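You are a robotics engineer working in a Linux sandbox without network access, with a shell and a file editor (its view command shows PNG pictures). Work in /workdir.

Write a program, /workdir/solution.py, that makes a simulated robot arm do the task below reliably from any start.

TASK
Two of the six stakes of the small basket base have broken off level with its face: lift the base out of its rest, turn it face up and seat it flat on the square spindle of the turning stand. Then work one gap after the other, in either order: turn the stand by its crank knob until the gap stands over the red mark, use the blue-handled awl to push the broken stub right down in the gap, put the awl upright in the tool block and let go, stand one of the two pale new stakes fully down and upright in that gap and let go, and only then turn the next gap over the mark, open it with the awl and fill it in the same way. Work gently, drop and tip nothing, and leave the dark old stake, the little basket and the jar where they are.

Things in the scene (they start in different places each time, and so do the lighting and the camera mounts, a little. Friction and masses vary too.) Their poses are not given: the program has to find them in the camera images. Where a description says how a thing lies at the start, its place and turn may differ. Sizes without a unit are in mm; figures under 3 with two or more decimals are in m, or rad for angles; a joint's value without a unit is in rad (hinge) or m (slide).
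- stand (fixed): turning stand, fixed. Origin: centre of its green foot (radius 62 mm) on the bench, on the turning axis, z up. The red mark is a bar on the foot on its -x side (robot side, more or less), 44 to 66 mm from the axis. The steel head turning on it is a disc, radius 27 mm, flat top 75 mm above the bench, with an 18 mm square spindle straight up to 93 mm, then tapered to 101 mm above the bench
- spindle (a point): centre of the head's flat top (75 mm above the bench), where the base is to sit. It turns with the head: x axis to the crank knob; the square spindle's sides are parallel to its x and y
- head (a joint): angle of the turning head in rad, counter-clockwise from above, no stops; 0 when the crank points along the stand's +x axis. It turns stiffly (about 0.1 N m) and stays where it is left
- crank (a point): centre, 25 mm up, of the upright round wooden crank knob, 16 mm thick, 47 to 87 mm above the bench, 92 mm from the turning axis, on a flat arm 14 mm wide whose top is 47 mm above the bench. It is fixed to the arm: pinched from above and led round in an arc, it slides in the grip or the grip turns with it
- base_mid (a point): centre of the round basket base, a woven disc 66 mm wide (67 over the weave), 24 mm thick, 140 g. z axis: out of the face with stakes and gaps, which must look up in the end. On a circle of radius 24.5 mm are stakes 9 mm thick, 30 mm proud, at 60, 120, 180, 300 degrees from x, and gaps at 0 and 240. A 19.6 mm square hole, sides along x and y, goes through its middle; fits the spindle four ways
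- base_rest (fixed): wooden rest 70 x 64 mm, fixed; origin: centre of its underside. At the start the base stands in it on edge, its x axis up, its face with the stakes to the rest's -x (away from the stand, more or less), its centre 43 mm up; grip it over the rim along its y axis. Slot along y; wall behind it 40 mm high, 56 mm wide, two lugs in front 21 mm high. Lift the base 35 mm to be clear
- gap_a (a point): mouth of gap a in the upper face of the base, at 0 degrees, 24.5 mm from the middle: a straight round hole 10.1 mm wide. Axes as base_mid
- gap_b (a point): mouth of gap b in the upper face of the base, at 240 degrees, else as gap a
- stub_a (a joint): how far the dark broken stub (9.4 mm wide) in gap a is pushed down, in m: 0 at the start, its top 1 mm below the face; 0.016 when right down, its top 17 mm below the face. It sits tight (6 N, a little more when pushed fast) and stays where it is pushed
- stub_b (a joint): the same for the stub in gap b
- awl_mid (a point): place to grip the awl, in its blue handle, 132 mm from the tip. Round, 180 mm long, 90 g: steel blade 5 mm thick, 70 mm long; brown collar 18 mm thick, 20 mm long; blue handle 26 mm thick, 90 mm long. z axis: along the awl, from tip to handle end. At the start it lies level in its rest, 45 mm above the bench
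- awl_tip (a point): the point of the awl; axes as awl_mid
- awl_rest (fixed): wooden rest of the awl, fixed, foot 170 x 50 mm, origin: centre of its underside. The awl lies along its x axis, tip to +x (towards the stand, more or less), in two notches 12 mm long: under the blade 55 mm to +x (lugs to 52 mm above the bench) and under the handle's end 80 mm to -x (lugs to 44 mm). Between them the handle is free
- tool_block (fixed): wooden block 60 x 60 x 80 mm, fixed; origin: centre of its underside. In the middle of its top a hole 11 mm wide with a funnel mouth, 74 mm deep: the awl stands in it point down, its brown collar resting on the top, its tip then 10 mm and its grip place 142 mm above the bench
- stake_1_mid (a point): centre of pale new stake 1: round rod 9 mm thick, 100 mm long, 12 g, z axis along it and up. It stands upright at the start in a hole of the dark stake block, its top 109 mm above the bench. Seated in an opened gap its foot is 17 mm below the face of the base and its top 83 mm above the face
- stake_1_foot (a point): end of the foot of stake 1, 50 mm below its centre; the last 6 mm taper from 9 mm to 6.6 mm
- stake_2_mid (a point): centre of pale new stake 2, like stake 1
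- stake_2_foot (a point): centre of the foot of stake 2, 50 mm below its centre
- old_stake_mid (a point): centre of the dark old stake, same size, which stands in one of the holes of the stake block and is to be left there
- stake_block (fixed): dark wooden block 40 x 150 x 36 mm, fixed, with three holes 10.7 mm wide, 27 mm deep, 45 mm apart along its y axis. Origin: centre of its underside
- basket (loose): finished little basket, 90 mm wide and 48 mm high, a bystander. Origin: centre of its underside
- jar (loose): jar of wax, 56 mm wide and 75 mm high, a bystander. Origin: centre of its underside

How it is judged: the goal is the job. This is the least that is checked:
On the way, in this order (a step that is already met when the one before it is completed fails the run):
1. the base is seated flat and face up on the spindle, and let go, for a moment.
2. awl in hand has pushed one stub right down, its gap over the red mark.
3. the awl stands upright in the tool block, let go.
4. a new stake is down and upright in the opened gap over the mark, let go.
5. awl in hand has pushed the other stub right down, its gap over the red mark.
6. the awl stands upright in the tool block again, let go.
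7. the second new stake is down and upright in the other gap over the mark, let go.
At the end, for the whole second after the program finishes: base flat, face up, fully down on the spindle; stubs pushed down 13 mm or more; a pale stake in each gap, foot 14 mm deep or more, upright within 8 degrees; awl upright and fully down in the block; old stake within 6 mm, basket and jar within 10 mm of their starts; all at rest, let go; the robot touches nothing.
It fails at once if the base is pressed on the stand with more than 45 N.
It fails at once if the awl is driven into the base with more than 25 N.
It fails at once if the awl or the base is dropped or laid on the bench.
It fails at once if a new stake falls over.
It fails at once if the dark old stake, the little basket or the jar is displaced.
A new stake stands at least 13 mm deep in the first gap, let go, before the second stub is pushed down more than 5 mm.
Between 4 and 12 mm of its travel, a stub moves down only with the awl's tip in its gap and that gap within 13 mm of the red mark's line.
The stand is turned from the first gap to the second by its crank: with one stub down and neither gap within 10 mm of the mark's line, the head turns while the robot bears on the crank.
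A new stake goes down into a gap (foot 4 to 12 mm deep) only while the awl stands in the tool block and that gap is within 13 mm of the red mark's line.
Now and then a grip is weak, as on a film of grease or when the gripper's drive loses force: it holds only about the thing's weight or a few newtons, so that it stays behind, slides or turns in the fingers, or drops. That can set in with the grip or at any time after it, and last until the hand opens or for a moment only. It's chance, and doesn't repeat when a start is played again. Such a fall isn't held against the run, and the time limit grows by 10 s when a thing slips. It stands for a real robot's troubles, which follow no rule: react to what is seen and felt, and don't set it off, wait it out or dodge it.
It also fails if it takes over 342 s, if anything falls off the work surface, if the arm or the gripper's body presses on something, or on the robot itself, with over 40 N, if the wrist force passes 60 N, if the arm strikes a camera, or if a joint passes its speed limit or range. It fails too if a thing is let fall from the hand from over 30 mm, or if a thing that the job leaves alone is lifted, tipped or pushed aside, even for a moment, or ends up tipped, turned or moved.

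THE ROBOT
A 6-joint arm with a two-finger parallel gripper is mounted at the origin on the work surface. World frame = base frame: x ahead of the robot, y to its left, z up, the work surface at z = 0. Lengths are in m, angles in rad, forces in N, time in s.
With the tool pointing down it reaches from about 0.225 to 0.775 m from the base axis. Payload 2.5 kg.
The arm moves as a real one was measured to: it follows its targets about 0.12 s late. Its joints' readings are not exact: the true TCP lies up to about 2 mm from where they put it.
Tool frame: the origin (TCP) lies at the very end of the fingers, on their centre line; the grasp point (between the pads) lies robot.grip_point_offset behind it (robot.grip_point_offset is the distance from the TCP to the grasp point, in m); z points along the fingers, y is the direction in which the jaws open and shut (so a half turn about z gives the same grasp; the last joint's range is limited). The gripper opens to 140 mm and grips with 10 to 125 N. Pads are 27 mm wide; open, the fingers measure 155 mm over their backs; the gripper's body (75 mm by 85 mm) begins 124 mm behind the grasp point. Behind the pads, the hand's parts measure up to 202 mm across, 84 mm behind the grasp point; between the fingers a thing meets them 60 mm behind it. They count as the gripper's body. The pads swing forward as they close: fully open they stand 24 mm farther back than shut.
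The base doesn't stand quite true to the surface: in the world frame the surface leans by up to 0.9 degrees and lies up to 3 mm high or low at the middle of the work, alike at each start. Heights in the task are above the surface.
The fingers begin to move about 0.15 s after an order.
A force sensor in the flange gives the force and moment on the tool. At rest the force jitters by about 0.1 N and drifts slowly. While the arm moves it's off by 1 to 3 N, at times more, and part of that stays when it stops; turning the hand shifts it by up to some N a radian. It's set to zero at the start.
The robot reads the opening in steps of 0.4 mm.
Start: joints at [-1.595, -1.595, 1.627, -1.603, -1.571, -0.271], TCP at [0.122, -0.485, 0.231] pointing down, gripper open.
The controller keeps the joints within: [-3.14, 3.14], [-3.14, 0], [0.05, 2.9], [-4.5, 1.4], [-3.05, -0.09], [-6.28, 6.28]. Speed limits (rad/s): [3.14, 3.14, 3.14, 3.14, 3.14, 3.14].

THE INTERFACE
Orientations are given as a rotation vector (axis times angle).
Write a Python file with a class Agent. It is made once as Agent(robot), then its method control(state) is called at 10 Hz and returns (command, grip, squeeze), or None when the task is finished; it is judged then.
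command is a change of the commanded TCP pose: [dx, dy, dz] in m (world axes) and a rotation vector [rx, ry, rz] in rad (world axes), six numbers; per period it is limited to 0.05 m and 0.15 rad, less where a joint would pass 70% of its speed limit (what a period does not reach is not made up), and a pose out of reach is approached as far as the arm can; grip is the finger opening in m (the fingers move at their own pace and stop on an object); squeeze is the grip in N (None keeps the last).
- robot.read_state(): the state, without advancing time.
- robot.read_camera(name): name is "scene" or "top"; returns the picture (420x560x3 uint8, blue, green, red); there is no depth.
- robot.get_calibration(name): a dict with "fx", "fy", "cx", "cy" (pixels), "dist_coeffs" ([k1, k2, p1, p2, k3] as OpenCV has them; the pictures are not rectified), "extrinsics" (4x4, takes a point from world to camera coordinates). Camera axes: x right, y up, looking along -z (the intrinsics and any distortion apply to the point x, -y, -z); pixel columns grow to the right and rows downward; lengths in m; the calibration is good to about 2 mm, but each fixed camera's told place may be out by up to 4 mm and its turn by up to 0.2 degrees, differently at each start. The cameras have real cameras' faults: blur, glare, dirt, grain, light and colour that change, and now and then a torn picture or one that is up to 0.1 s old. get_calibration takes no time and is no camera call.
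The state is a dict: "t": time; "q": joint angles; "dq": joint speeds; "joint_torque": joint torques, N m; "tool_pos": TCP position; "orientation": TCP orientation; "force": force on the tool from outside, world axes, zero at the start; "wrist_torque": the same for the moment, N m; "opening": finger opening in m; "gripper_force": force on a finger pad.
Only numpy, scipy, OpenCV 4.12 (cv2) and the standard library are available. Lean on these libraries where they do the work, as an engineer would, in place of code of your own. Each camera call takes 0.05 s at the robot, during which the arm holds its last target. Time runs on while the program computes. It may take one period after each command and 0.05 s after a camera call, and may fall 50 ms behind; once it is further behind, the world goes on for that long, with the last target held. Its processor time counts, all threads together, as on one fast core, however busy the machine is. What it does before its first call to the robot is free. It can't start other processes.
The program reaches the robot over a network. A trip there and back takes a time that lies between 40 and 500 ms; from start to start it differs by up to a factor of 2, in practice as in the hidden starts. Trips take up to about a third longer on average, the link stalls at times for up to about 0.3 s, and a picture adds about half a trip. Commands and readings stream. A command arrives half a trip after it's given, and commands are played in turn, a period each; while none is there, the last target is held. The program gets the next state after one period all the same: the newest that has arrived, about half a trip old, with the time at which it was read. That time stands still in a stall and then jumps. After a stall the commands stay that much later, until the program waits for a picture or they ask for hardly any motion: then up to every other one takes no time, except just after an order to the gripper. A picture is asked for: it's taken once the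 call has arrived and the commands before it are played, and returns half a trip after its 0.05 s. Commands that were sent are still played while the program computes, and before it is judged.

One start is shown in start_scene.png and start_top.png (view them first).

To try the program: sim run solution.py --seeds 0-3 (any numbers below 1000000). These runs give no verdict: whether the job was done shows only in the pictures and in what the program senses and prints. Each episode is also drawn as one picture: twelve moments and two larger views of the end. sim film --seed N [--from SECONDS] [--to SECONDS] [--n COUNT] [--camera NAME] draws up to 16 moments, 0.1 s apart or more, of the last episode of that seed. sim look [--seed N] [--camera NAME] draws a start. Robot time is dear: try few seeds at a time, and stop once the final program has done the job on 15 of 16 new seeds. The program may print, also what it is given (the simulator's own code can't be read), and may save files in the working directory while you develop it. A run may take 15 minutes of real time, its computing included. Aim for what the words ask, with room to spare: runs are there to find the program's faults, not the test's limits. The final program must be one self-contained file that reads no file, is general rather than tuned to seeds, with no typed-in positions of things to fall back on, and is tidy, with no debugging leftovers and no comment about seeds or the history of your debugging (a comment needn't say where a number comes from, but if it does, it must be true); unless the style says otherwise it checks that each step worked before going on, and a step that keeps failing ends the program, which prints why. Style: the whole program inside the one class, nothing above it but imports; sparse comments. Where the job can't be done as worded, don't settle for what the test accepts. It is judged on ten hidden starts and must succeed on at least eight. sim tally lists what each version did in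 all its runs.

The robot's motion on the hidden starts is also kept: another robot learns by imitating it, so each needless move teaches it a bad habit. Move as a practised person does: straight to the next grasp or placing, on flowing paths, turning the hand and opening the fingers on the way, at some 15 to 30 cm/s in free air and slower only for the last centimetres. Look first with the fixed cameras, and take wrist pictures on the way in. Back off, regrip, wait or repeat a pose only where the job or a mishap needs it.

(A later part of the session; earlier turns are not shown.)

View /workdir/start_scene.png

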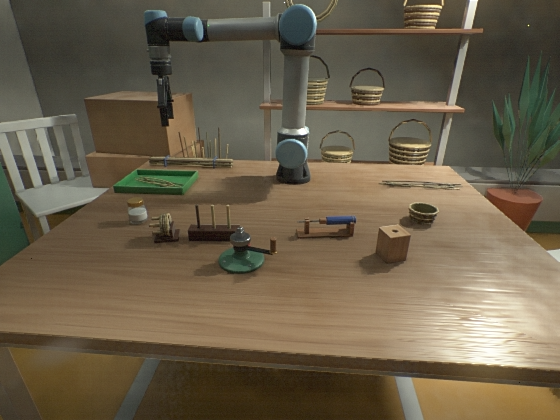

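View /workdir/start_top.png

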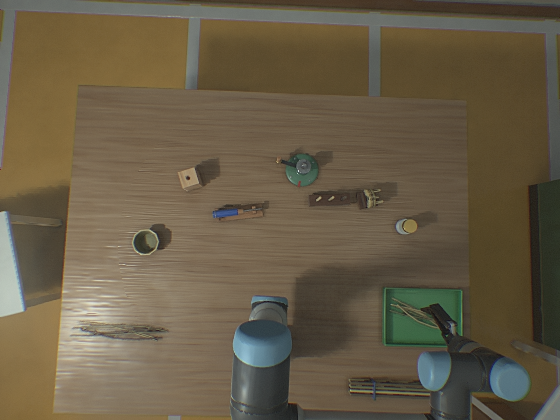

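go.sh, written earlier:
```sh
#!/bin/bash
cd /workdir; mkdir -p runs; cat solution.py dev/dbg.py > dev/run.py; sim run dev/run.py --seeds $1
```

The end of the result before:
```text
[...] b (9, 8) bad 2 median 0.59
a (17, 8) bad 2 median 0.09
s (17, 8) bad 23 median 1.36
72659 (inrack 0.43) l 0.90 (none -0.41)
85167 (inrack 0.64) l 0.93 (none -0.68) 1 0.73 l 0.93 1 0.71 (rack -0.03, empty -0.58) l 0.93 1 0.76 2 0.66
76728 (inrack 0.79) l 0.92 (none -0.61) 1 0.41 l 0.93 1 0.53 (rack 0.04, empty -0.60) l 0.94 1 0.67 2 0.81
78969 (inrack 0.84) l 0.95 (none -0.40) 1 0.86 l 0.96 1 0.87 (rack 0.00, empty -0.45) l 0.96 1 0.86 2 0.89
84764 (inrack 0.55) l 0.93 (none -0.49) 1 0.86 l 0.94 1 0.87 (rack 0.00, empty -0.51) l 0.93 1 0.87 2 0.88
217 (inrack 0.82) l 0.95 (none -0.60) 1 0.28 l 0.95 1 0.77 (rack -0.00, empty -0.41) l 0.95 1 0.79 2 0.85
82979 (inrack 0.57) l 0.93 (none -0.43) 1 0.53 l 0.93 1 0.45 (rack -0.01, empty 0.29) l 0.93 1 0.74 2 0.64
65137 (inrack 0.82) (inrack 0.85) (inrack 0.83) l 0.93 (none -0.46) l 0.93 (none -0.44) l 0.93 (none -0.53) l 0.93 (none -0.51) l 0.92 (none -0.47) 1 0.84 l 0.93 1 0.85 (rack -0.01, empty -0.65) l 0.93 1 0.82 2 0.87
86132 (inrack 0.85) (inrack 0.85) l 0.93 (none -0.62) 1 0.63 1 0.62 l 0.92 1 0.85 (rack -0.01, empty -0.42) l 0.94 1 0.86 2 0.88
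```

```bash
cd /workdir && export OMP_NUM_THREADS=1; python - <<'E'
s=open('solution.py').read()
s=s.replace("if rival.quality > max(best.quality - 0.02, 0.7) and rival.gain > best.gain:","if rival.quality > max(0.7, best.quality - 0.01 + 0.2 * (best.gain - rival.gain) / rival.gain):")
s=s.replace("return T if vote > 0.25 else None","return T if vote > 0.35 else None").replace("< -0.35:","< -0.3:")
open('solution.py','w').write(s)
E
python dev/slip.py | grep -v awl; python dev/ly.py 65137 53.1 stake_1 | head -3
```

```text
72659 12.6 base az105 foot [-0.4  1.5 -2.8] q 0.97 0.97 0.97 votes [143.2 151.2] errs [1.1 1.  0.  0.6 0.2 0.1 1.  1.2]
72659 47.5 stake_1 az90 foot [-0.   0.2  0.5] q 0.90 0.84 0.95 votes [ 9.3 13.4] errs [ 3.5  1.4  3.2  5.6 10.1  2.   2.8 17.9]
85167 12.1 base az83 foot [-0.2 -2.2 -3.8] q 0.94 0.95 0.99 votes [126.  132.3] errs [0.1 0.1 0.1 0.1 0.2 0.2 0.1 0.1]
76728 12.8 base az128 foot [-0.6  0.8 -0.9] q 0.85 0.00 None votes [175.9 177.7] errs [0.8 0.2 1.1 1.5 5.5 1.7 1.2 0.4]
76728 45.4 stake_1 az90 foot [ 0.  -0.1  2.5] q 0.95 0.95 1.0 votes [46.9 48.1] errs [0.2 2.4 0.8 3.7 0.1 0.8 0.8 0.5]
76728 79.6 stake_2 az270 foot [-0.   0.1  2.5] q 0.95 0.96 0.97 votes [50.3 51.4] errs [1.3 0.2 3.7 0.4 0.3 1.9 0.7 0.3]
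78969 12.2 base az74 foot [ 0.2  0.9 -3.4] q 0.73 0.74 1.0 votes [166.  181.4] errs [0.5 0.3 0.7 0.4 0.1 0.3 0.4 0.7]
84764 11.0 base az99 foot [-0.1  0.6 -3.1] q 0.97 0.97 1.0 votes [171.1 176. ] errs [0.3 0.4 0.1 0.1 0.  0.1 0.  0. ]
84764 45.3 stake_1 az270 foot [-0.   0.   0.8] q 0.96 0.00 None votes [61.3 61.9] errs [0.9 1.3 5.6 1.2 1.  1.  0.6 0.9]
84764 81.2 stake_2 az270 foot [-0.  -0.2  0.6] q 0.91 0.00 None votes [59.8 60.2] errs [ 1.5  0.7  1.   1.1  0.8  1.1 11.  12.9]
217 10.6 base az94 foot [-0.1  0.6 -1.6] q 0.92 0.92 0.98 votes [135.5 142.8] errs [0.8 0.6 0.5 0.1 0.4 0.4 0.2 0.1]
217 43.7 stake_1 az270 foot [-0.  -0.6  0.3] q 0.90 0.00 None votes [55.9 55.9] errs [1.  1.5 5.8 1.6 1.4 6.1 1.2 1.1]
217 79.3 stake_2 az270 foot [-0.  -0.4  0.4] q 0.88 0.00 None votes [55.9 55.9] errs [ 2.1  1.7  1.6  6.3  1.9  1.2 12.3 13.2]
82979 44.2 stake_1 az270 foot [-0.   0.5  0.6] q 0.93 0.93 1.0 votes [36.1 38.2] errs [0.3 0.9 0.3 0.5 0.3 0.4 0.3 0.3]
82979 79.6 stake_2 az270 foot [-0.   0.7  0.5] q 0.94 0.00 None votes [35.3 35.6] errs [1.1 1.  4.3 1.1 0.9 1.  1.1 0.9]
65137 11.1 base az127 foot [-0.4  0.5 -1.8] q 0.94 0.00 None votes [211.4 211.4] errs [ 1.2  0.9  0.5  0.4 21.5  0.3  0.5  0.4]
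65137 101.8 stake_2 az270 foot [ 0.  -0.5  0.6] q 0.96 0.00 None votes [44.8 44.8] errs [1.2 1.5 4.3 1.  0.7 1.  1.1 0.5]
b (9, 8) bad 2 median 0.37
a (17, 8) bad 0 median 0.06
s (17, 8) bad 13 median 1.07
second [0.4324427843093872]
lying [0.72] [477.   -84.     2.23]
loose [ 0.71  0.21  0.04 -0.04 -0.1  -0.34] 0.929525792101842
```

```bash
cd /workdir && export OMP_NUM_THREADS=1; sed -i 's/neighbours = self.scenery(\[n for n in self.STAKES if self.stands(n)\])/neighbours = self.scenery([n for n in ("base", *self.STAKES) if self.stands(n)])/' solution.py
sed -i "s/_,T=run(P); errs.append(\(.*\))$/M,T=run(P); errs.append(\1); J=M['inspect']\n                if errs[-1]>4: out.append('      true %s got %s gain %s q %.2f %.2f'%((a.hand(a.goal)@T0-a.hand(a.goal)@P@v['in_hand'])[:3,3],J[5],*J[6:9]))/" dev/slip.py; python dev/slip.py | grep -v "awl\|base"
```

```text
      true [-0.   1.1 -6.2] got [ 0.   1.3 -1.5] gain -0.26 q 0.84 -1.03
      true [-0.   6.2 -9.8] got [0.  6.2 0.3] gain 1.0 q 0.79 0.81
      true [ -0.  -16.2   0.9] got [0. 0. 0.] gain 0.31 q -2.72 -0.98
72659 47.5 stake_1 az90 foot [-0.   0.2  0.5] q 0.90 0.84 0.95 votes [ 9.3 13.4] errs [ 3.5  1.4  3.1  5.7 10.1  2.   2.8 17.9]
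      true [ 6.8 -8.7  8.8] got [ 5.1 -6.5  9.1] gain 1.54 q 0.62 0.81
76728 45.4 stake_1 az90 foot [0.  0.  2.6] q 0.95 0.96 1.03 votes [46.9 48.1] errs [0.3 2.5 0.8 3.6 0.2 1.  0.6 0.7]
76728 79.6 stake_2 az270 foot [-0.   0.1  2.8] q 0.95 0.96 0.97 votes [50.3 51.4] errs [1.3 0.6 3.5 0.7 0.2 2.1 0.4 0.7]
      true [-0.   4.7  3. ] got [-0.   0.5  0.8] gain 0.45 q 0.83 0.96
84764 45.3 stake_1 az270 foot [-0.   0.   0.8] q 0.96 0.00 None votes [61.3 61.9] errs [0.7 1.4 5.3 1.  1.  0.9 0.9 1. ]
      true [  0.  -16.8  -8.5] got [ 0.  -9.5 -1.8] gain 0.68 q 0.87 0.91
      true [  0.  -15.3   9.7] got [ 0.  -8.2  0.4] gain 0.62 q 0.91 0.91
84764 81.2 stake_2 az270 foot [ 0.  -0.2  0.6] q 0.91 0.00 None votes [59.8 60.2] errs [ 1.5  0.8  1.2  1.3  0.9  1.1 11.  12.5]
      true [-0.   4.4  2.7] got [-0.  -1.3  0.5] gain 0.44 q 0.88 0.90
      true [-0.  -1.3 -6.2] got [ 0.  -1.6 -1. ] gain 1.02 q 0.90 0.87
      true [-0.   4.7  3.3] got [-0.  -1.3  0.4] gain 0.5 q 0.86 0.90
217 43.7 stake_1 az270 foot [-0.  -0.6  0.5] q 0.91 0.00 None votes [55.9 55.9] errs [0.8 1.1 5.9 5.7 1.  6.2 0.5 1.4]
      true [-0.   3.7 -3.6] got [-0.  -1.7 -0.1] gain 0.38 q 0.90 0.81
      true [ -0.  -17.   -8.7] got [ 0.  -8.8 -1.2] gain 0.51 q 0.87 0.87
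      true [ -0.  -15.5   9.5] got [-0.  -6.7 -0.9] gain 0.53 q 0.89 0.84
217 79.3 stake_2 az270 foot [-0.  -0.5  0.4] q 0.88 0.00 None votes [55.9 55.9] errs [ 2.1  1.7  1.3  6.2  1.6  1.2 12.3 15.1]
82979 44.2 stake_1 az270 foot [-0.   0.5  0.6] q 0.93 0.93 1.0 votes [36.1 38.2] errs [0.3 0.9 0.3 0.4 0.3 0.3 0.3 0.3]
      true [-0.  -2.  -5.6] got [ 0.  -1.5 -1.8] gain None q 0.90 0.00
82979 79.6 stake_2 az270 foot [-0.   0.7  0.5] q 0.94 0.00 None votes [35.3 35.6] errs [1.1 1.1 4.3 1.1 0.9 1.  1.2 0.8]
      true [ 7.1 -9.1  8. ] got [  9.3 -12.   14.5] gain 1.64 q 0.80 0.78
b (9, 8) bad 2 median 0.37
a (17, 8) bad 0 median 0.07
s (17, 8) bad 13 median 1.08
```

```bash
cd /workdir && export OMP_NUM_THREADS=1; python - <<'E'
s=open('solution.py').read()
s=s.replace("if rival.quality > max(0.7, best.quality - 0.01 + 0.2 * (best.gain - rival.gain) / rival.gain):","if rival.quality > max(0.7, best.quality - 0.05):")
s=s.replace(", gain=self.explained(views, model(x)))",")").replace("rival and round(rival.gain / b0.gain, 2)","0")
s=s.replace("(0.0012 * np.linalg.norm(slides, axis=2) + 0.06 * abs(turn))","(0.0028 * np.linalg.norm(slides, axis=2) + 0.1 * abs(turn))")
open('solution.py','w').write(s)
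E
python dev/slip.py
```

```text
72659 12.6 base az105 foot [-0.4  1.5 -2.8] q 0.97 0.97 0 votes [143.2 148.9] errs [1.1 1.  0.2 0.6 0.2 4.  1.  1.2]
      true [  0.   59.8 -10.2] got [-0.3 40.2 -9.4] gain 0 q 0.79 0.87
72659 29.1 awl az89 foot [-0.3 -1.3 -1.7] q 0.92 0.00 0 votes [172.2 172.2] errs [ 0.1  0.2  0.1  0.2  0.1 23.   0.1  0.1]
      true [-0.   6.2 -9.8] got [0.  6.2 0.3] gain 0 q 0.79 0.81
      true [ -0.  -16.2   0.9] got [  0.  -16.3   7.1] gain 0 q -2.72 0.84
72659 47.5 stake_1 az90 foot [-0.   0.2  0.5] q 0.90 0.84 0 votes [ 9.3 10.9] errs [ 2.5  2.5  2.2  2.2 10.1  2.   1.9  6.3]
85167 12.1 base az83 foot [-0.2 -2.1 -3.8] q 0.94 0.95 0 votes [126.  129.9] errs [0.1 0.1 0.1 0.  0.  0.  0.  0.3]
85167 65.7 awl az270 foot [-0.5  0.6  1. ] q 0.95 0.95 0 votes [177.3 182. ] errs [0.  0.1 0.  0.1 0.  0.  0.  0.1]
      true [ 6.8 -8.7  8.8] got [ 4.3 -5.5  8.4] gain 0 q 0.62 0.78
      true [ 3.5 -4.5 -0.7] got [ 1.7 -2.1 -0.4] gain 0 q 0.83 0.00
76728 12.8 base az128 foot [-0.6  0.8 -0.9] q 0.85 0.00 0 votes [175.9 175.9] errs [0.8 0.2 1.1 1.3 7.8 5.5 1.2 1.2]
76728 28.6 awl az90 foot [ 0.2  0.1 -0.1] q 0.95 0.95 0 votes [179.8 190. ] errs [0.1 0.1 0.6 0.  0.1 0.1 0.  0.1]
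76728 62.4 awl az270 foot [ 0.3 -0.3  1. ] q 0.96 0.96 0 votes [178.2 189.2] errs [0. 0. 0. 0. 0. 0. 0. 0.]
      true [-0.  -2.1 -5.5] got [ 0.  -1.6 -0.7] gain 0 q 0.96 0.00
76728 79.6 stake_2 az270 foot [-0.   0.4  0.5] q 0.95 0.00 0 votes [50.3 51. ] errs [2.3 2.  5.3 1.9 2.4 1.2 2.7 1.2]
78969 12.2 base az74 foot [ 0.2  0.9 -3.4] q 0.73 0.74 0 votes [166.  176.3] errs [0.1 0.3 0.1 0.4 0.4 0.3 0.4 0.7]
78969 73.2 awl az270 foot [-0.9 -0.8  0. ] q 0.96 0.96 0 votes [253.9 261.4] errs [0. 0. 0. 0. 0. 0. 0. 0.]
84764 11.0 base az99 foot [-0.1  0.6 -3.1] q 0.97 0.97 0 votes [171.1 174.7] errs [0.3 0.4 0.1 0.1 0.3 3.  0.  0.1]
84764 62.7 awl az270 foot [-0.  -0.7  0.6] q 0.94 0.94 0 votes [183.2 193.4] errs [0. 0. 0. 0. 0. 0. 0. 0.]
217 10.6 base az94 foot [-0.   0.6 -1.3] q 0.92 0.92 0 votes [135.5 140.7] errs [0.6 0.3 0.7 0.6 0.5 3.2 0.6 0.5]
      true [-0.   3.7 -3.6] got [-0.  -1.7 -0.1] gain 0 q 0.90 0.81
217 79.3 stake_2 az270 foot [-0.  -0.5  0.4] q 0.88 0.00 0 votes [55.9 55.9] errs [2.2 1.7 2.3 6.2 1.6 1.2 1.9 1.5]
      true [-0.  -0.7 -6. ] got [ 0.  -0.8 -2. ] gain 0 q 0.89 0.00
82979 44.2 stake_1 az270 foot [-0.   0.5  0.6] q 0.93 0.93 0 votes [36.1 38. ] errs [0.3 0.9 0.3 4.4 0.3 0.3 0.3 0.3]
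      true [-0.  -2.  -5.6] got [ 0.  -1.5 -1.8] gain 0 q 0.90 0.00
82979 79.6 stake_2 az270 foot [-0.   0.7  0.5] q 0.94 0.00 0 votes [35.3 35.3] errs [1.1 1.1 4.3 0.9 0.9 1.  1.2 0.6]
65137 33.4 awl az90 foot [-0.2  1.5 -3.6] q 0.96 0.95 0 votes [196.5 201.6] errs [0.1 0.4 0.1 0.1 0.1 0.4 0.1 0.1]
65137 82.3 awl az270 foot [ 0.  -0.1  1.3] q 0.96 0.96 0 votes [190.  196.7] errs [0. 0. 0. 0. 0. 0. 0. 0.]
86132 26.8 awl az90 foot [-0.2  6.  -0.6] q 0.96 0.96 0 votes [160.4 164.2] errs [0. 0. 0. 0. 0. 0. 0. 0.]
b (9, 8) bad 2 median 0.38
a (17, 8) bad 1 median 0.09
s (17, 8) bad 6 median 1.1
```

```bash
cd /workdir && export OMP_NUM_THREADS=1; python - <<'E'
s=open('solution.py').read()
s=s.replace("best.quality - 0.05)","best.quality - 0.08)").replace("known + 0.02 * abs(known)","known + 2.5 + 0.02 * abs(known)")
s=s.replace('''                return
            yield from self.follow([over(height + 8), over(height)], 80)
''','''                return
            height = max(height, (self.hand(self.goal) @ self.in_hand)[2, 3])
            yield from self.follow([over(height)], 80)
''')
open('solution.py','w').write(s)
E
python dev/slip.py | tail -3; python - <<'E'
import pickle,sys,numpy as np
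sys.path.insert(0,'.');sys.path.insert(0,'dev')
from solution import Agent
from off import Fake
np.set_printoptions(precision=2,suppress=True,linewidth=220)
d=pickle.load(open('runs/r_72659.pkl','rb')); a=Agent(Fake(d)); T=None
for i,p,v in d['snaps'][1:]:
    if v['held']!='stake_1': continue
    p={n:np.float32(p[n]) for n in p}; a.pictures=lambda *k:p
    a.__dict__.update(v); a.note=lambda *k:print(v['state']['t'],*k)
    if T is None: T=a.in_hand
    a.in_hand=T; a.shaken=False; a.inspect(('scene',))
E
```

```text
b (9, 8) bad 3 median 0.58
a (17, 8) bad 3 median 0.1
s (17, 8) bad 14 median 1.16
47.525 votes 9.322604 10.858545902132718
47.525 inspect stake_1 [-0.18  0.   -0.49] -0.020501897588871238 0.9001525700811439 foot [-0.    0.21  0.49] 0 0.9001525700811439 0
48.9667 votes -19.615044 -12.565785947742482
48.9667 inspect stake_1 [-0.41  0.   -0.62] 0.229958273581844 0.9679245363236546 foot [-0.    0.15  0.61] 0 0.9679245363236546 0.10483515655794284
51.1333 votes 13.660107 16.942401946990262
51.1333 inspect stake_1 [-2.22  0.   -0.44] 0.7934651103106107 0.9220985902860513 foot [-0.    0.81  0.72] 0 0.9082483266880254 0.9220985902860513
53.9 votes -39.6621 -2.3857215555893365
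53.9 inspect stake_1 [-1.83 -0.    0.15] -4.820361697323795 0.9598188941338841 foot [0.   9.3  0.45] 0 0.9455345808309219 0.9598188941338841
55.525 votes -0.046188354 21.08350285407242
55.525 inspect stake_1 [-3.77  0.   -2.52] -3.6758313587954046 0.9393689392665245 foot [-0.    8.45  5.07] 0 0.8839612827552592 0.9393689392665245
57.0333 votes -2.7069283 40.17950521338422
57.0333 inspect stake_1 [-2.56 -0.    0.13] -4.408280095762478 0.9721162138548576 foot [0.   9.31 1.37] 0 0.9398176051997023 0.9721162138548576
59.35 votes 5.1624165 33.58966124102163
59.35 inspect stake_1 [-1.67 -0.   -5.76] -4.652532656050159 0.9395957801742965 foot [0.   9.29 5.42] 0 0.8895519550298944 0.9395957801742965
83.8583 votes 2.9296427 22.10920558481243
83.8583 inspect stake_1 [ 0.38 -0.   -4.77] -5.8266943747627105 0.9413220710526697 foot [0.   9.05 4.52] 0 0.9039971228691964 0.9413220710526697
85.1917 votes 8.538353 10.011304254350913
85.1917 inspect stake_1 [-1.33  0.   -1.26] -3.623261247018685 0.8931753881780904 foot [-0.    7.1  -0.07] 0 0.8931753881780904 0
94.9083 votes 4.8284225 16.792611939178947
94.9083 inspect stake_1 [-0.38  0.    0.27] -5.388485912089364 0.9617312234560004 foot [ 0.   -7.61 -4.29] 0 0.9546331792141272 0.9617312234560004
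```

```bash
cd /workdir && for s in 67 71 55; do ./go.sh $s; done 2>&1 | grep -v "offset\|votes"
```

```text
seed 67: ran (92.21 s, 5.87 s of it while the program computed)
  peaks (forces smoothed over 0.04 s; joint_speed as a share of its limit): {'wrist_N': 10.41, 'joint_speed': 0.37}
  printed:
    0.0 rivals stand [(0.78, 0.81), (0.64, 0.64)]
    0.0 rivals rack [(0.42, 0.89), (0.35, 0.45), (0.31, -0.05), (0.28, 0.51)]
    8.1 hand [0. 0. 0.] [-0.88 -1.52  1.39] 0.95
    12.8 inspect base [-2.93  0.    0.97] 2.22 0.98 foot [-0.4   1.45 -2.87] 0 0.98 0.98
    /workdir/runs/r_72659.pkl
    17.3 base seated 88.02 True
    17.7 turn 66.5
    22.8 crank gave 0.11 -0.12 [-0.82  0.72  0.  ]
    25.8 base [-0.41  0.89] [ 0.6  -0.24] 0.94 -0.6
    29.5 inspect awl [1.73 0.07 1.18] 0.33 0.92 foot [-0.07 -1.14 -2.05] 0 0.92 0
    32.1 stub touched 98.04
    35.6 stub down 81.26
    40.4 awl stood 11.19 True
    44.2 standing awl 0.89
    44.2 base [-0.46  0.78] [-0.14  0.32] 0.91 -0.46
    47.9 inspect stake_1 [-0.39  0.   -0.45] 0.16 0.9 foot [-0.    0.15  0.45] 0 0.9 0
    52.7 stake 0 0 82.19 True
    53.1 turn 119.54
    58.6 crank gave 0.12 -1.24 [-1.07 -1.36  0.  ]
    61.9 standing stake_1 0.27
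    61.9 base [-0.42 -0.27] [ 1.02 -0.43] 0.9 -1.02
    65.2 inspect awl [ 1.11 -0.2  -0.15] -0.43 0.93 foot [-0.2  -0.3   0.89] 0 0.93 0
    68.1 stub touched 97.69
    71.5 stub down 80.95
    76.0 awl stood 11.04 True
    80.0 standing stake_1 0.47
    80.0 standing awl 0.89
    80.0 base [-0.51 -0.33] [-0.13  0.  ] 0.87 -0.89
    83.7 inspect stake_2 [ 0.   -0.   -0.44] -0.17 0.92 foot [-0.   -0.26  0.44] 0 0.92 0
    88.6 stake 0 0 82.13 True
    90.0 standing stake_1 0.33
    90.0 standing stake_2 0.44
    90.0 standing awl 0.9
seed 67 drawn, picture: /workdir/pics/film_98_67.png
1 run
seed 71: ran (102.77 s, 5.92 s of it while the program computed)
  peaks (forces smoothed over 0.04 s; joint_speed as a share of its limit): {'wrist_N': 11.51, 'joint_speed': 0.39}
  printed:
    7.6 hand [0. 0. 0.] [-0.7  -1.57 -0.27] 0.97
    12.1 inspect base [-1.81 -0.01  0.13] 0.5 0.81 foot [-0.63  1.05 -1.4 ] 0 0.81 0
    /workdir/runs/r_92107.pkl
    16.2 base seated 88.04 True
    16.5 turn 63.2
    21.1 crank gave -0.89 -0.77 [0.48 0.93 0.  ]
    24.6 base [-0.07  0.81] [1.19 0.39] 0.92 -1.19
    28.0 inspect awl [-1.11  0.85  0.45] -0.12 0.94 foot [ 0.85 -0.74 -1.1 ] 0 0.94 0
    Mishap: the awl slides in the fingers
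    33.6 inspect awl [ 5.32 -0.   -2.24] -1.19 0.94 foot [-0.   -0.54  5.39] 0 0.94 0.94
    38.0 awl stood 7.11 True
    40.8 base [-0.3  -0.18] [0.08 0.22] 0.96 -1.27
    43.9 inspect awl [ 1.26  0.31 -0.05] -0.21 0.93 foot [0.31 0.39 0.92] 0 0.93 0.93
    46.5 stub touched 98.15
    49.9 stub down 81.3
    54.3 awl stood 11.01 True
    57.7 standing awl 0.94
    57.7 base [-0.08  0.75] [-0.11 -0.04] 0.9 -1.16
    60.5 inspect stake_1 [ 1.19 -0.   -0.52] -0.92 0.94 foot [-0.   -0.23  0.53] 0 0.94 0
    65.1 stake 0 0 82.31 True
    65.4 turn 118.84
    71.7 crank gave 0.54 0.19 [-1.55  0.74  0.  ]
    74.4 standing stake_1 0.64
    74.4 base [-0.4  -0.65] [-0.67 -0.57] 0.97 0.67
    77.3 inspect awl [ 0.83 -0.18 -0.29] -0.22 0.93 foot [-0.18 -0.11  0.79] 0 0.93 0.93
    79.9 stub touched 97.94
    83.4 stub down 81.04
    87.8 awl stood 10.85 True
    91.5 standing stake_1 0.77
    91.5 standing awl 0.94
    91.5 base [-0.78  0.37] [-0.41  0.07] 0.93 1.09
    94.8 inspect stake_2 [ 0.85 -0.   -0.19] -0.61 0.94 foot [-0.  -0.1  0.2] 0 0.94 0
    99.4 stake 0 0 81.88 True
    100.7 standing stake_1 0.76
    100.7 standing stake_2 0.86
    100.7 standing awl 0.93
seed 71 drawn, picture: /workdir/pics/film_99_71.png
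1 run
seed 55: ran (92.57 s, 5.88 s of it while the program computed)
  peaks (forces smoothed over 0.04 s; joint_speed as a share of its limit): {'wrist_N': 10.57, 'joint_speed': 0.38}
  printed:
    0.0 rivals rack [(0.66, 0.9), (0.55, 0.74)]
    8.8 hand [0. 0. 0.] [-1.09 -0.13  0.42] 0.97
    13.7 inspect base [-1.28 -0.    2.54] 1.98 0.94 foot [-0.16 -0.78 -2.81] 0 0.94 0.94
    /workdir/runs/r_7279.pkl
    18.3 base seated 88.82 True
    18.7 turn 92.47
    24.5 crank gave 0.79 -0.44 [-0.82  1.19  0.  ]
    27.6 base [-0.54  0.36] [ 0.03 -0.81] 0.92 -0.03
    31.1 inspect awl [1.27 0.22 0.53] 0.33 0.94 foot [-0.22 -1.27 -1.28] 0 0.94 0
    33.9 stub touched 98.0
    37.6 stub down 81.09
    42.0 awl stood 10.83 True
    45.4 standing awl 0.94
    45.4 base [-0.5   0.42] [-0.28  0.02] 0.91 0.24
    48.6 inspect stake_1 [-1.34  0.   -0.63] 0.4 0.89 foot [-0.    0.71  0.64] 0 0.89 0
    53.3 stake 0 0 82.46 True
    53.7 turn 120.24
    59.3 crank gave -0.73 -1.58 [-1.11 -1.33  0.  ]
    62.6 standing stake_1 0.63
    62.6 base [-0.35 -0.18] [-0.99  0.31] 0.9 0.99
    65.6 inspect awl [0.94 0.15 0.05] -0.42 0.94 foot [ 0.15 -0.25  0.64] 0 0.94 0.94
    68.5 stub touched 97.94
    72.3 stub down 80.88
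    76.7 awl stood 10.73 True
    80.5 standing stake_1 0.78
    80.5 standing awl 0.95
    80.5 base [-0.08 -0.35] [0.37 0.19] 0.91 0.62
    84.3 inspect stake_2 [ 0.93 -0.   -0.8 ] -0.35 0.82 foot [-0.    0.38  0.8 ] 0 0.82 0
    88.9 stake 0 0 82.62 True
    90.3 standing stake_1 0.74
    90.3 standing stake_2 0.75
    90.3 standing awl 0.94
seed 55 drawn, picture: /workdir/pics/film_100_55.png
1 run
```

```bash
cd /workdir && export OMP_NUM_THREADS=1; cp solution.py dev/src_notes.py; python - <<'E'
import re
s=open('solution.py').read()
s=s.replace('''    def note(self, *a):
        pass

''','')
s='\n'.join(l for l in s.split('\n') if 'self.note(' not in l and 'hasattr(self, "dbg")' not in l)
def rep(a,b):
    global s
    assert s.count(a)==1,(a,s.count(a)); s=s.replace(a,b)
def cut(a,b,new=''):
    global s
    i=s.index(a); j=s.index(b,i); s=s[:i]+new+s[j:]
rep('        b0, rival = best, None\n','')
rep('        change = found @ np.linalg.inv(self.in_hand)\n','')
rep(', image=image, seen=seen, channels=channels)',')')
rep('''        self.goal = self.goal + np.r_[change, 0, 0]
        return change
''','''        self.goal = self.goal + np.r_[change, 0, 0]
''')
cut('    def slide(self','    def window(self')
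s=s.replace('note_seated','base_seated')
rep('''        for tries_left in (2, 1, 0):
            unclear = self.survey()
            if not unclear:
                break
            if not tries_left:
                raise self.Failure(f"the {unclear} cannot be made out in the pictures")
''','''        for _ in range(3):
            if not (unclear := self.survey()):
                break
        else:
            raise self.Failure(f"the {unclear} cannot be made out in the pictures")
''')
cut('    def survey(self):','    def align_cameras','''    def survey(self):
        """Finds every thing and brings the cameras into agreement; returns the name of a thing that stays unclear."""
        pics = self.pictures(("top", "scene"), 3)
        feats = {name: self.features(pic) for name, pic in pics.items()}
        places, models = self.locate(pics, feats)

        axis, circle = self.flat(*places["stand"][:2], 0), np.radians(np.arange(0, 360, 6))
        mark = circle[self.choose(feats, [self.put(axis, self.stand_parts(None, a)) for a in circle], ("top",))]
        crank = circle[self.choose(feats, [self.put(axis, self.stand_parts(a, mark)) for a in circle], self.cams)]
        places["stand"] = np.r_[places["stand"][:2], crank, mark]
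        models["stand"] = lambda x: self.put(self.flat(*x[:2], 0), self.stand_parts(*x[2:]))

        def refit(name, names, rounds):
            front = [p for n in places if places[n][0] > places[name][0] for p in models[n](places[n])]
            views = [(self.cams[n], pics[n], front if n == "scene" else []) for n in names]
            steps = np.array([1, 1, 0.02, 0.03])[:len(places[name])]
            return self.fit(views, models[name], places[name], steps, 4 * steps, rounds)

        def rack(x, old):
            return self.put(self.flat(*x), self.parts("rack") + self.rack_stakes(old))
        fitted = ("stand", "awl_rest", "rack", "rest", "block")
        for name in fitted:
            places[name] = refit(name, self.cams, 5)[0]
        old = self.choose(feats, [rack(places["rack"], i) for i in range(3)], self.cams)
        models["rack"] = lambda x: rack(x, old)
        sightings = [(n, k, self.project(self.cams[n], np.r_[refit(name, [n], 4)[0][:2], 40]))
                     for k, name in enumerate(fitted) for n in self.cams]
        for name, xy in zip(fitted, self.align_cameras(sightings, [places[name][:2] for name in fitted])):
            places[name][:2] = xy
            places[name], quality = refit(name, self.cams, 4)
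            if quality < 0.6:
                return name

        self.crank, self.mark = places["stand"][2:]
        self.things = {name: self.flat(*x[:2], 0 if name == "stand" else x[2]) for name, x in places.items()}
        self.things["base"] = self.things["rest"] @ self.base_in_rest()
        self.things["awl"] = self.things["awl_rest"] @ self.awl_in_rest()
        holes = self.rack_holes()
        self.things["old"] = holes.pop(old)
        self.things.update(zip(self.STAKES, sorted(holes, key=lambda T: np.linalg.norm(T[:3, 3] - axis[:3, 3]))))
        return None

    def locate(self, pics, feats):
        """Rough place and model of each thing; what is found is blanked out, and a fit decides between close rivals."""
        kinds = dict(
            stand=(self.stand_parts(), [0]),
            awl_rest=(self.parts("awl_rest") + self.put(self.awl_in_rest(), self.parts("awl")), range(0, 360, 20)),
            basket=(self.parts("basket"), [0]),
            jar=(self.parts("jar"), [0]),
            rack=(self.parts("rack") + self.rack_stakes(None), range(0, 180, 15)),
            rest=(self.parts("rest") + self.put(self.base_in_rest(), self.parts("base")), range(0, 360, 20)),
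            block=(self.parts("block"), range(0, 90, 23)))
        places, models, free = {}, {}, dict(feats)
        for name, (parts, yaws) in kinds.items():
            model = models[name] = lambda x, parts=parts: self.put(self.flat(*x[:3]), parts)
            towards = places["stand"][:2] if name in ("awl_rest", "rest") else None
            rivals = self.search(free, parts, np.radians(yaws), towards)
            if len(rivals) > 1:
                fits = [self.fit(self.views(pics, []), model, x, [1, 1, 0.02], [4, 4, 0.08], 3) for _, x in rivals]
                rivals = [(score - 0.15 * np.log(1.01 - quality), x) for (score, _), (x, quality) in zip(rivals, fits)]
            place = places[name] = max(rivals, key=lambda c: c[0])[1]
            if name == "stand":
                point = np.r_[place[:2], 40]
                sightings = [(n, 0, self.project(cam, point) + self.image_shift(cam, feats[n], model(place), 7))
                             for n, cam in self.cams.items()]
                place[:2] = self.align_cameras(sightings, [point[:2]])[0]
            for n in self.cams if name == "stand" else ["top"]:
                free[n] = free[n] * (1 - self.mask(self.cams[n], model(place), self.FRAME, 2))[..., None]
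        return places, models

''')
rep('''    def match(self, cam, feat, parts, reach):
        scores, first = self.likeness(cam, feat, parts, reach)
        _, score, _, at = cv2.minMaxLoc(scores)
        return score, first + at
''','''    def image_shift(self, cam, feat, parts, reach):
        scores, first = self.likeness(cam, feat, parts, reach)
        return first + cv2.minMaxLoc(scores)[3]
''')
rep('''    def features_without(self, pics, parts):
        return {n: self.features(pic) * (1 - self.mask(self.cams[n], parts, (0, 0, 560, 420), 1))[..., None] for n, pic in pics.items()}
''','''    def views(self, pics, masked):
        return [(self.cams[n], pic, masked) for n, pic in pics.items()]

    def features_without(self, pics, parts):
        return {n: self.features(pic) * (1 - self.mask(self.cams[n], parts, self.FRAME, 1))[..., None]
                for n, pic in pics.items()}
''')
rep('views = [(self.cams[n], pic, self.scenery()) for n, pic in pics.items()]','views = self.views(pics, self.scenery())')
rep('views, blade = [(self.cams[n], pic, masked) for n, pic in pics.items()], ','views, blade = self.views(pics, masked), ')
rep('        views = [(self.cams[n], pic, masked) for n, pic in pics.items()]\n','        views = self.views(pics, masked)\n')
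rep('holes = [self.things["rack"] @ self.pose((0, y, 9)) for y in (-45, 0, 45)] + ','holes = self.rack_holes() + ')
rep('    def base_in_rest(self):','''    def rack_holes(self):
        return [self.things["rack"] @ self.pose((0, y, 9)) for y in (-45, 0, 45)]

    def base_in_rest(self):''')
rep('    UP = np.array','    FRAME = (0, 0, 560, 420)\n    UP = np.array')
open('solution.py','w').write(s)
E
python -m pyflakes solution.py; awk 'length>125{print FILENAME":"FNR": "$0}' solution.py; grep -n "def inspect" -A48 solution.py;  grep -n "def search" -A20 solution.py
```

```text
solution.py:287:86: undefined name 'height'
solution.py:394:             options = [(heading, a) for a in np.radians([60, 45, 38, 30, 22, 15, 0, -20]) if 0.7 < np.pi / 2 - slope - a < 1.35]
solution.py:406:             return self.merit(q, opening, (name, "rest", "awl_rest")) - 4 * abs(abs(q[4]) - np.pi / 4) - abs(q[3] - self.goal[3])
solution.py:588:                 floor = next((z for (z, v), (_, slower) in zip(zones, zones[1:]) if ordered > z + 1e-6 and slower < v), zones[-1][0])
solution.py:669:         lift = np.arctan2(joint[2] - 162.5, joint @ ahead) + np.arccos(min(1, (425 ** 2 + stretch ** 2 - 392.2 ** 2) / (850 * stretch)))
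solution.py:674:         links = [(shoulder + 138 * left, elbow + 138 * left, 70), (elbow, joint - 133 * left, 60), (joint - 190 * left, joint, 55),
solution.py:675:                  (joint - 60 * link, wrist, 55), (wrist - 60 * along, q[:3] - 125 * along, 52), (q[:3] - 125 * along, q[:3], 30)]
solution.py:869:             sums = cv2.remap(cv2.matchTemplate(votes, outline, cv2.TM_CCORR), np.float32(shifts + (x, y) - window[:2]), None, cv2.INTER_LINEAR)
solution.py:872:             _, score, _, (j, i) = cv2.minMaxLoc(sums - outline.sum() * (0.0028 * np.linalg.norm(slides, axis=2) + 0.1 * abs(turn)))
solution.py:888:         blue, green, red = np.log((np.maximum(patch - haze, 0) + 12) / (self.bench_colour(pic) - haze + 12)).transpose(2, 0, 1)
solution.py:909:             homes = dict(awl_rest=[self.things["awl_rest"] @ self.awl_in_rest() @ self.pose(d * self.UP) for d in range(-18, 19, 6)],
solution.py:912:             homes = dict(rest=[self.things["rest"] @ self.pose((0, y, 0)) @ self.base_in_rest() @ self.flat(0, 0, -y / 33) for y in range(-12, 13, 4)],
solution.py:934:         guesses = [(*self.search(feats, self.put(T, self.parts(name)), np.radians(np.arange(0, 360, step)))[0], T) for T, step in postures]
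solution.py:943:             T = max(T, T @ self.pose(270 * self.UP, (np.pi, 0, 0)), key=lambda pose: self.explained(views, self.put(pose, blade)))
solution.py:975:         return [p for name, T in self.things.items() if names is None or name in names for p in self.put(T, self.parts(name))]
solution.py:992:                 pic[..., channel] = cv2.warpAffine(pic[..., channel], warp, (560, 420), flags=cv2.INTER_CUBIC, borderMode=cv2.BORDER_REPLICATE)
solution.py:1018:         return cv2.matchTemplate(patch, template, cv2.TM_CCORR) / np.sqrt(own * (energy + 0.25 * own)), np.array([x0 - x, y0 - y], float)
solution.py:1065:         found = [best_near(x, y, yaw + a, close) for x, y, yaw in likely for a in ((-0.13, 0, 0.13) if len(yaws) > 1 else (0,))]
solution.py:1068:                 if c[0] > found[0][0] - 0.15 and all(np.linalg.norm(c[1][:2] - better[1][:2]) > 20 for better in found[:k])][:4]
solution.py:1130:                 drawn = [cv2.resize(cv2.LUT(picture, e.palette), e.window[2:], interpolation=cv2.INTER_AREA) for picture in labels]
solution.py:1206:         return paint, np.vstack([np.c_[at + r * ring, np.full(n, h)] for r, h in zip(np.broadcast_to(radius, 2), z)] + [order])
solution.py:1215:             parts += [rod("stake", 4, (11, 41), (0, 0, .3), self.polar(24.5, a)[:2]) for a in np.radians([60, 120, 180, 300])]
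solution.py:1217:                 parts += [rod("face", 31, (z, z), (0, 0, z / 110), n=24), box("square", (-9.8, 9.8), (-9.8, 9.8), (z, z), (0, 0, z / 55))]
solution.py:1231:             block=[box("block", (-30, 30), (-30, 30), (0, 80), (0, 0, 0)), box("lid", (-30, 30), (-30, 30), (80, 80), (0, 0, 1)),
solution.py:1234:             rest=[box("rest", (-35, 35), (-32, 32), (0, 8), (0, 0, 0)), box("wall", (13.5, 23), (-28, 28), (8, 40), (2, 0, 43))],
solution.py:1236:             basket=[rod("weave", (34, 45), (0, 48), (0, 0, 0)), rod("face", 45, (48, 48), (0, 0, 1)), rod("inside", 39, (48, 48), (0, 0, 2))])[name]
solution.py:1241:                  rod("neck", 16, (15, 41), (0, 0, 3)), rod("hub", 19, (41, 62), (0, 0, 4)), rod("steel", 26.3, (62, 75), (0, 0, 5), n=24),
solution.py:1251:         return [self.box("tray", (-85, 85), (-25, 25), (0, 5), (-44, 0, 0)), self.box("lug", (49, 61), (-9, 9), (5, 52), (-44, 0, 20)),
solution.py:1255:         return [self.rod("old" if i == old else "stake", 3.8, (36, 109), (0, y / 100, 2), (0, y)) for i, y in enumerate((-45, 0, 45))]
solution.py:1259:         return [self.box(paint + side, (-12.9, 12.9), sorted((k * h, k * (h + thick))), (end - z[0], end - z[1]), (0, k * (h + 4), -z[1] / 30))
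solution.py:1260:                 for k, side in ((1, "_a"), (-1, "_b")) for paint, thick, z in (("pad", 7.5, (33, 0)), ("back", 10, (65, 33)))]
825:    def inspect(self, cameras):
826-        """Measures how the held thing lies in the hand; it can only slide along the pads and turn between them."""
827-        pics = self.pictures(cameras)
828-        hand, name = self.hand(self.goal), self.held
829-        fingers, half = self.finger_parts(self.WIDTH[name]), self.WIDTH[name] / 2
830-        side = np.sign((np.linalg.inv(self.cams["scene"]["T"])[:3, 3] - hand[:3, 3]) @ hand[:3, 1])
831-        link = self.box("arm", (-14, 14), sorted((side * half, side * (half + 20))), (-90, -35), (0, 0, 0))
832-        neighbours = self.scenery([n for n in ("base", *self.STAKES) if self.stands(n)]) + self.put(hand, [link])
833-        views = [(self.cams[n], pic, neighbours if n == "scene" else []) for n, pic in pics.items()]
834-
835-        def refine(start, room):
836-            def moved(x):
837-                return self.pose(x[:3], (0, x[3], 0)) @ start
838-
839-            def model(x):
840-                return self.put(hand, fingers) + self.put(hand @ moved(x), self.parts(name))
841-            spread = [room, 1.5 if len(views) > 1 else 0.05, room, 0.02 * room]
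842-            x, quality = self.fit(views, model, np.zeros(4), [1, 1, 1, 0.015], spread, 5 if room < 2 else 8)
843-            return SimpleNamespace(pose=moved(x), aside=x[1], quality=quality)
844-        best = refine(self.in_hand, 4 if self.shaken else 1.2)
845-        slipped = self.find_in_hand(pics["scene"], neighbours + self.put(hand, fingers[:2] if side > 0 else fingers[2:]))
846-        if slipped is not None:
847-            rival = refine(slipped, 4)
848-            if rival.quality > max(0.7, best.quality - 0.08):
849-                best = rival
850-        found = best.pose if best.quality > 0.5 else self.in_hand
851-        if name in self.STAKES and np.linalg.norm(found[:3, 3] - self.in_hand[:3, 3]) < 2.5:
852-            found[0, 3] = (found[0, 3] + self.in_hand[0, 3]) / 2
853-        if len(views) > 1 and best.quality > 0.8:
854-            self.correct_arm([hand[:3, 1]], [best.aside], 0.7)
855-            found[1, 3] -= best.aside
856-        self.in_hand, self.shaken = found, False
857-
858-    def find_in_hand(self, pic, masked):
859-        """The pose in the hand that covers most of the held thing's hue, if it is clearly better than the known one."""
860-        cam, hand, name = self.cams["scene"], self.hand(self.goal), self.held
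861-        window = (*np.int32(self.project(cam, hand[:3, 3])) - 75, 150, 150)
862-        votes = self.hue_votes(name, pic, window) * (1 - self.mask(cam, masked, window, 0))
863-        slides = self.grid((1, 0, 0), (0, 0, 1), 30, 1.5)
864-        shifts = self.project(cam, self.apply(hand, slides)) - self.project(cam, hand[:3, 3])
865-        guesses = []
866-        for turn in np.radians(np.arange(-30, 31, 2.5) if name in self.STAKES else np.arange(-80, 81, 4)):
867-            T = self.pose(turn=(0, turn, 0)) @ self.in_hand
868-            (x, y, _, _), outline = self.outline(name, hand @ T)
869-            sums = cv2.remap(cv2.matchTemplate(votes, outline, cv2.TM_CCORR), np.float32(shifts + (x, y) - window[:2]), None, cv2.INTER_LINEAR)
870-            if abs(turn) < 1e-6:
871-                known = sums[len(sums) // 2, len(sums) // 2]
872-            _, score, _, (j, i) = cv2.minMaxLoc(sums - outline.sum() * (0.0028 * np.linalg.norm(slides, axis=2) + 0.1 * abs(turn)))
873-            guesses.append((score, self.pose(slides[i, j]) @ T))
1054:    def search(self, feats, parts, yaws, towards=None):
1055-        """Scores and places (x, y, yaw) at which the parts look most like the pictures: the best and its close rivals."""
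1056-        def facing(place, least):
1057-            return towards is None or np.cos(place[2] - np.arctan2(*(towards - place[:2])[::-1])) > least
1058-
1059-        def best_near(x, y, yaw, moves):
1060-            score, move = self.match_both(feats, self.put(self.flat(x, y, yaw), parts), moves)
1061-            return score, np.array([x + move[0], y + move[1], yaw])
1062-        wide, close = self.grid((1.4, 0, 0), (0, 1, 0), 156, 3), self.grid((1, 0, 0), (0, 1, 0), 48, 3)
1063-        rough = [best_near(540, y, a, wide) for y in (-468, -156, 156, 468) for a in yaws if facing((540, y, a), -0.4)]
1064-        likely = [place for _, place in sorted(rough, key=lambda c: -c[0]) if facing(place, 0)][:8]
1065-        found = [best_near(x, y, yaw + a, close) for x, y, yaw in likely for a in ((-0.13, 0, 0.13) if len(yaws) > 1 else (0,))]
1066-        found.sort(key=lambda c: -c[0])
1067-        return [c for k, c in enumerate(found)
1068-                if c[0] > found[0][0] - 0.15 and all(np.linalg.norm(c[1][:2] - better[1][:2]) > 20 for better in found[:k])][:4]
1069-
1070-    def explain(self, view, parts, blur, fingers_count=False):
1071-        """Explains a (camera, picture, parts to mask) view by drawn parts.
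1072-
1073-        Each visible face gets the colour that suits it best; the background is filled in from around the parts.
1074-        """
```

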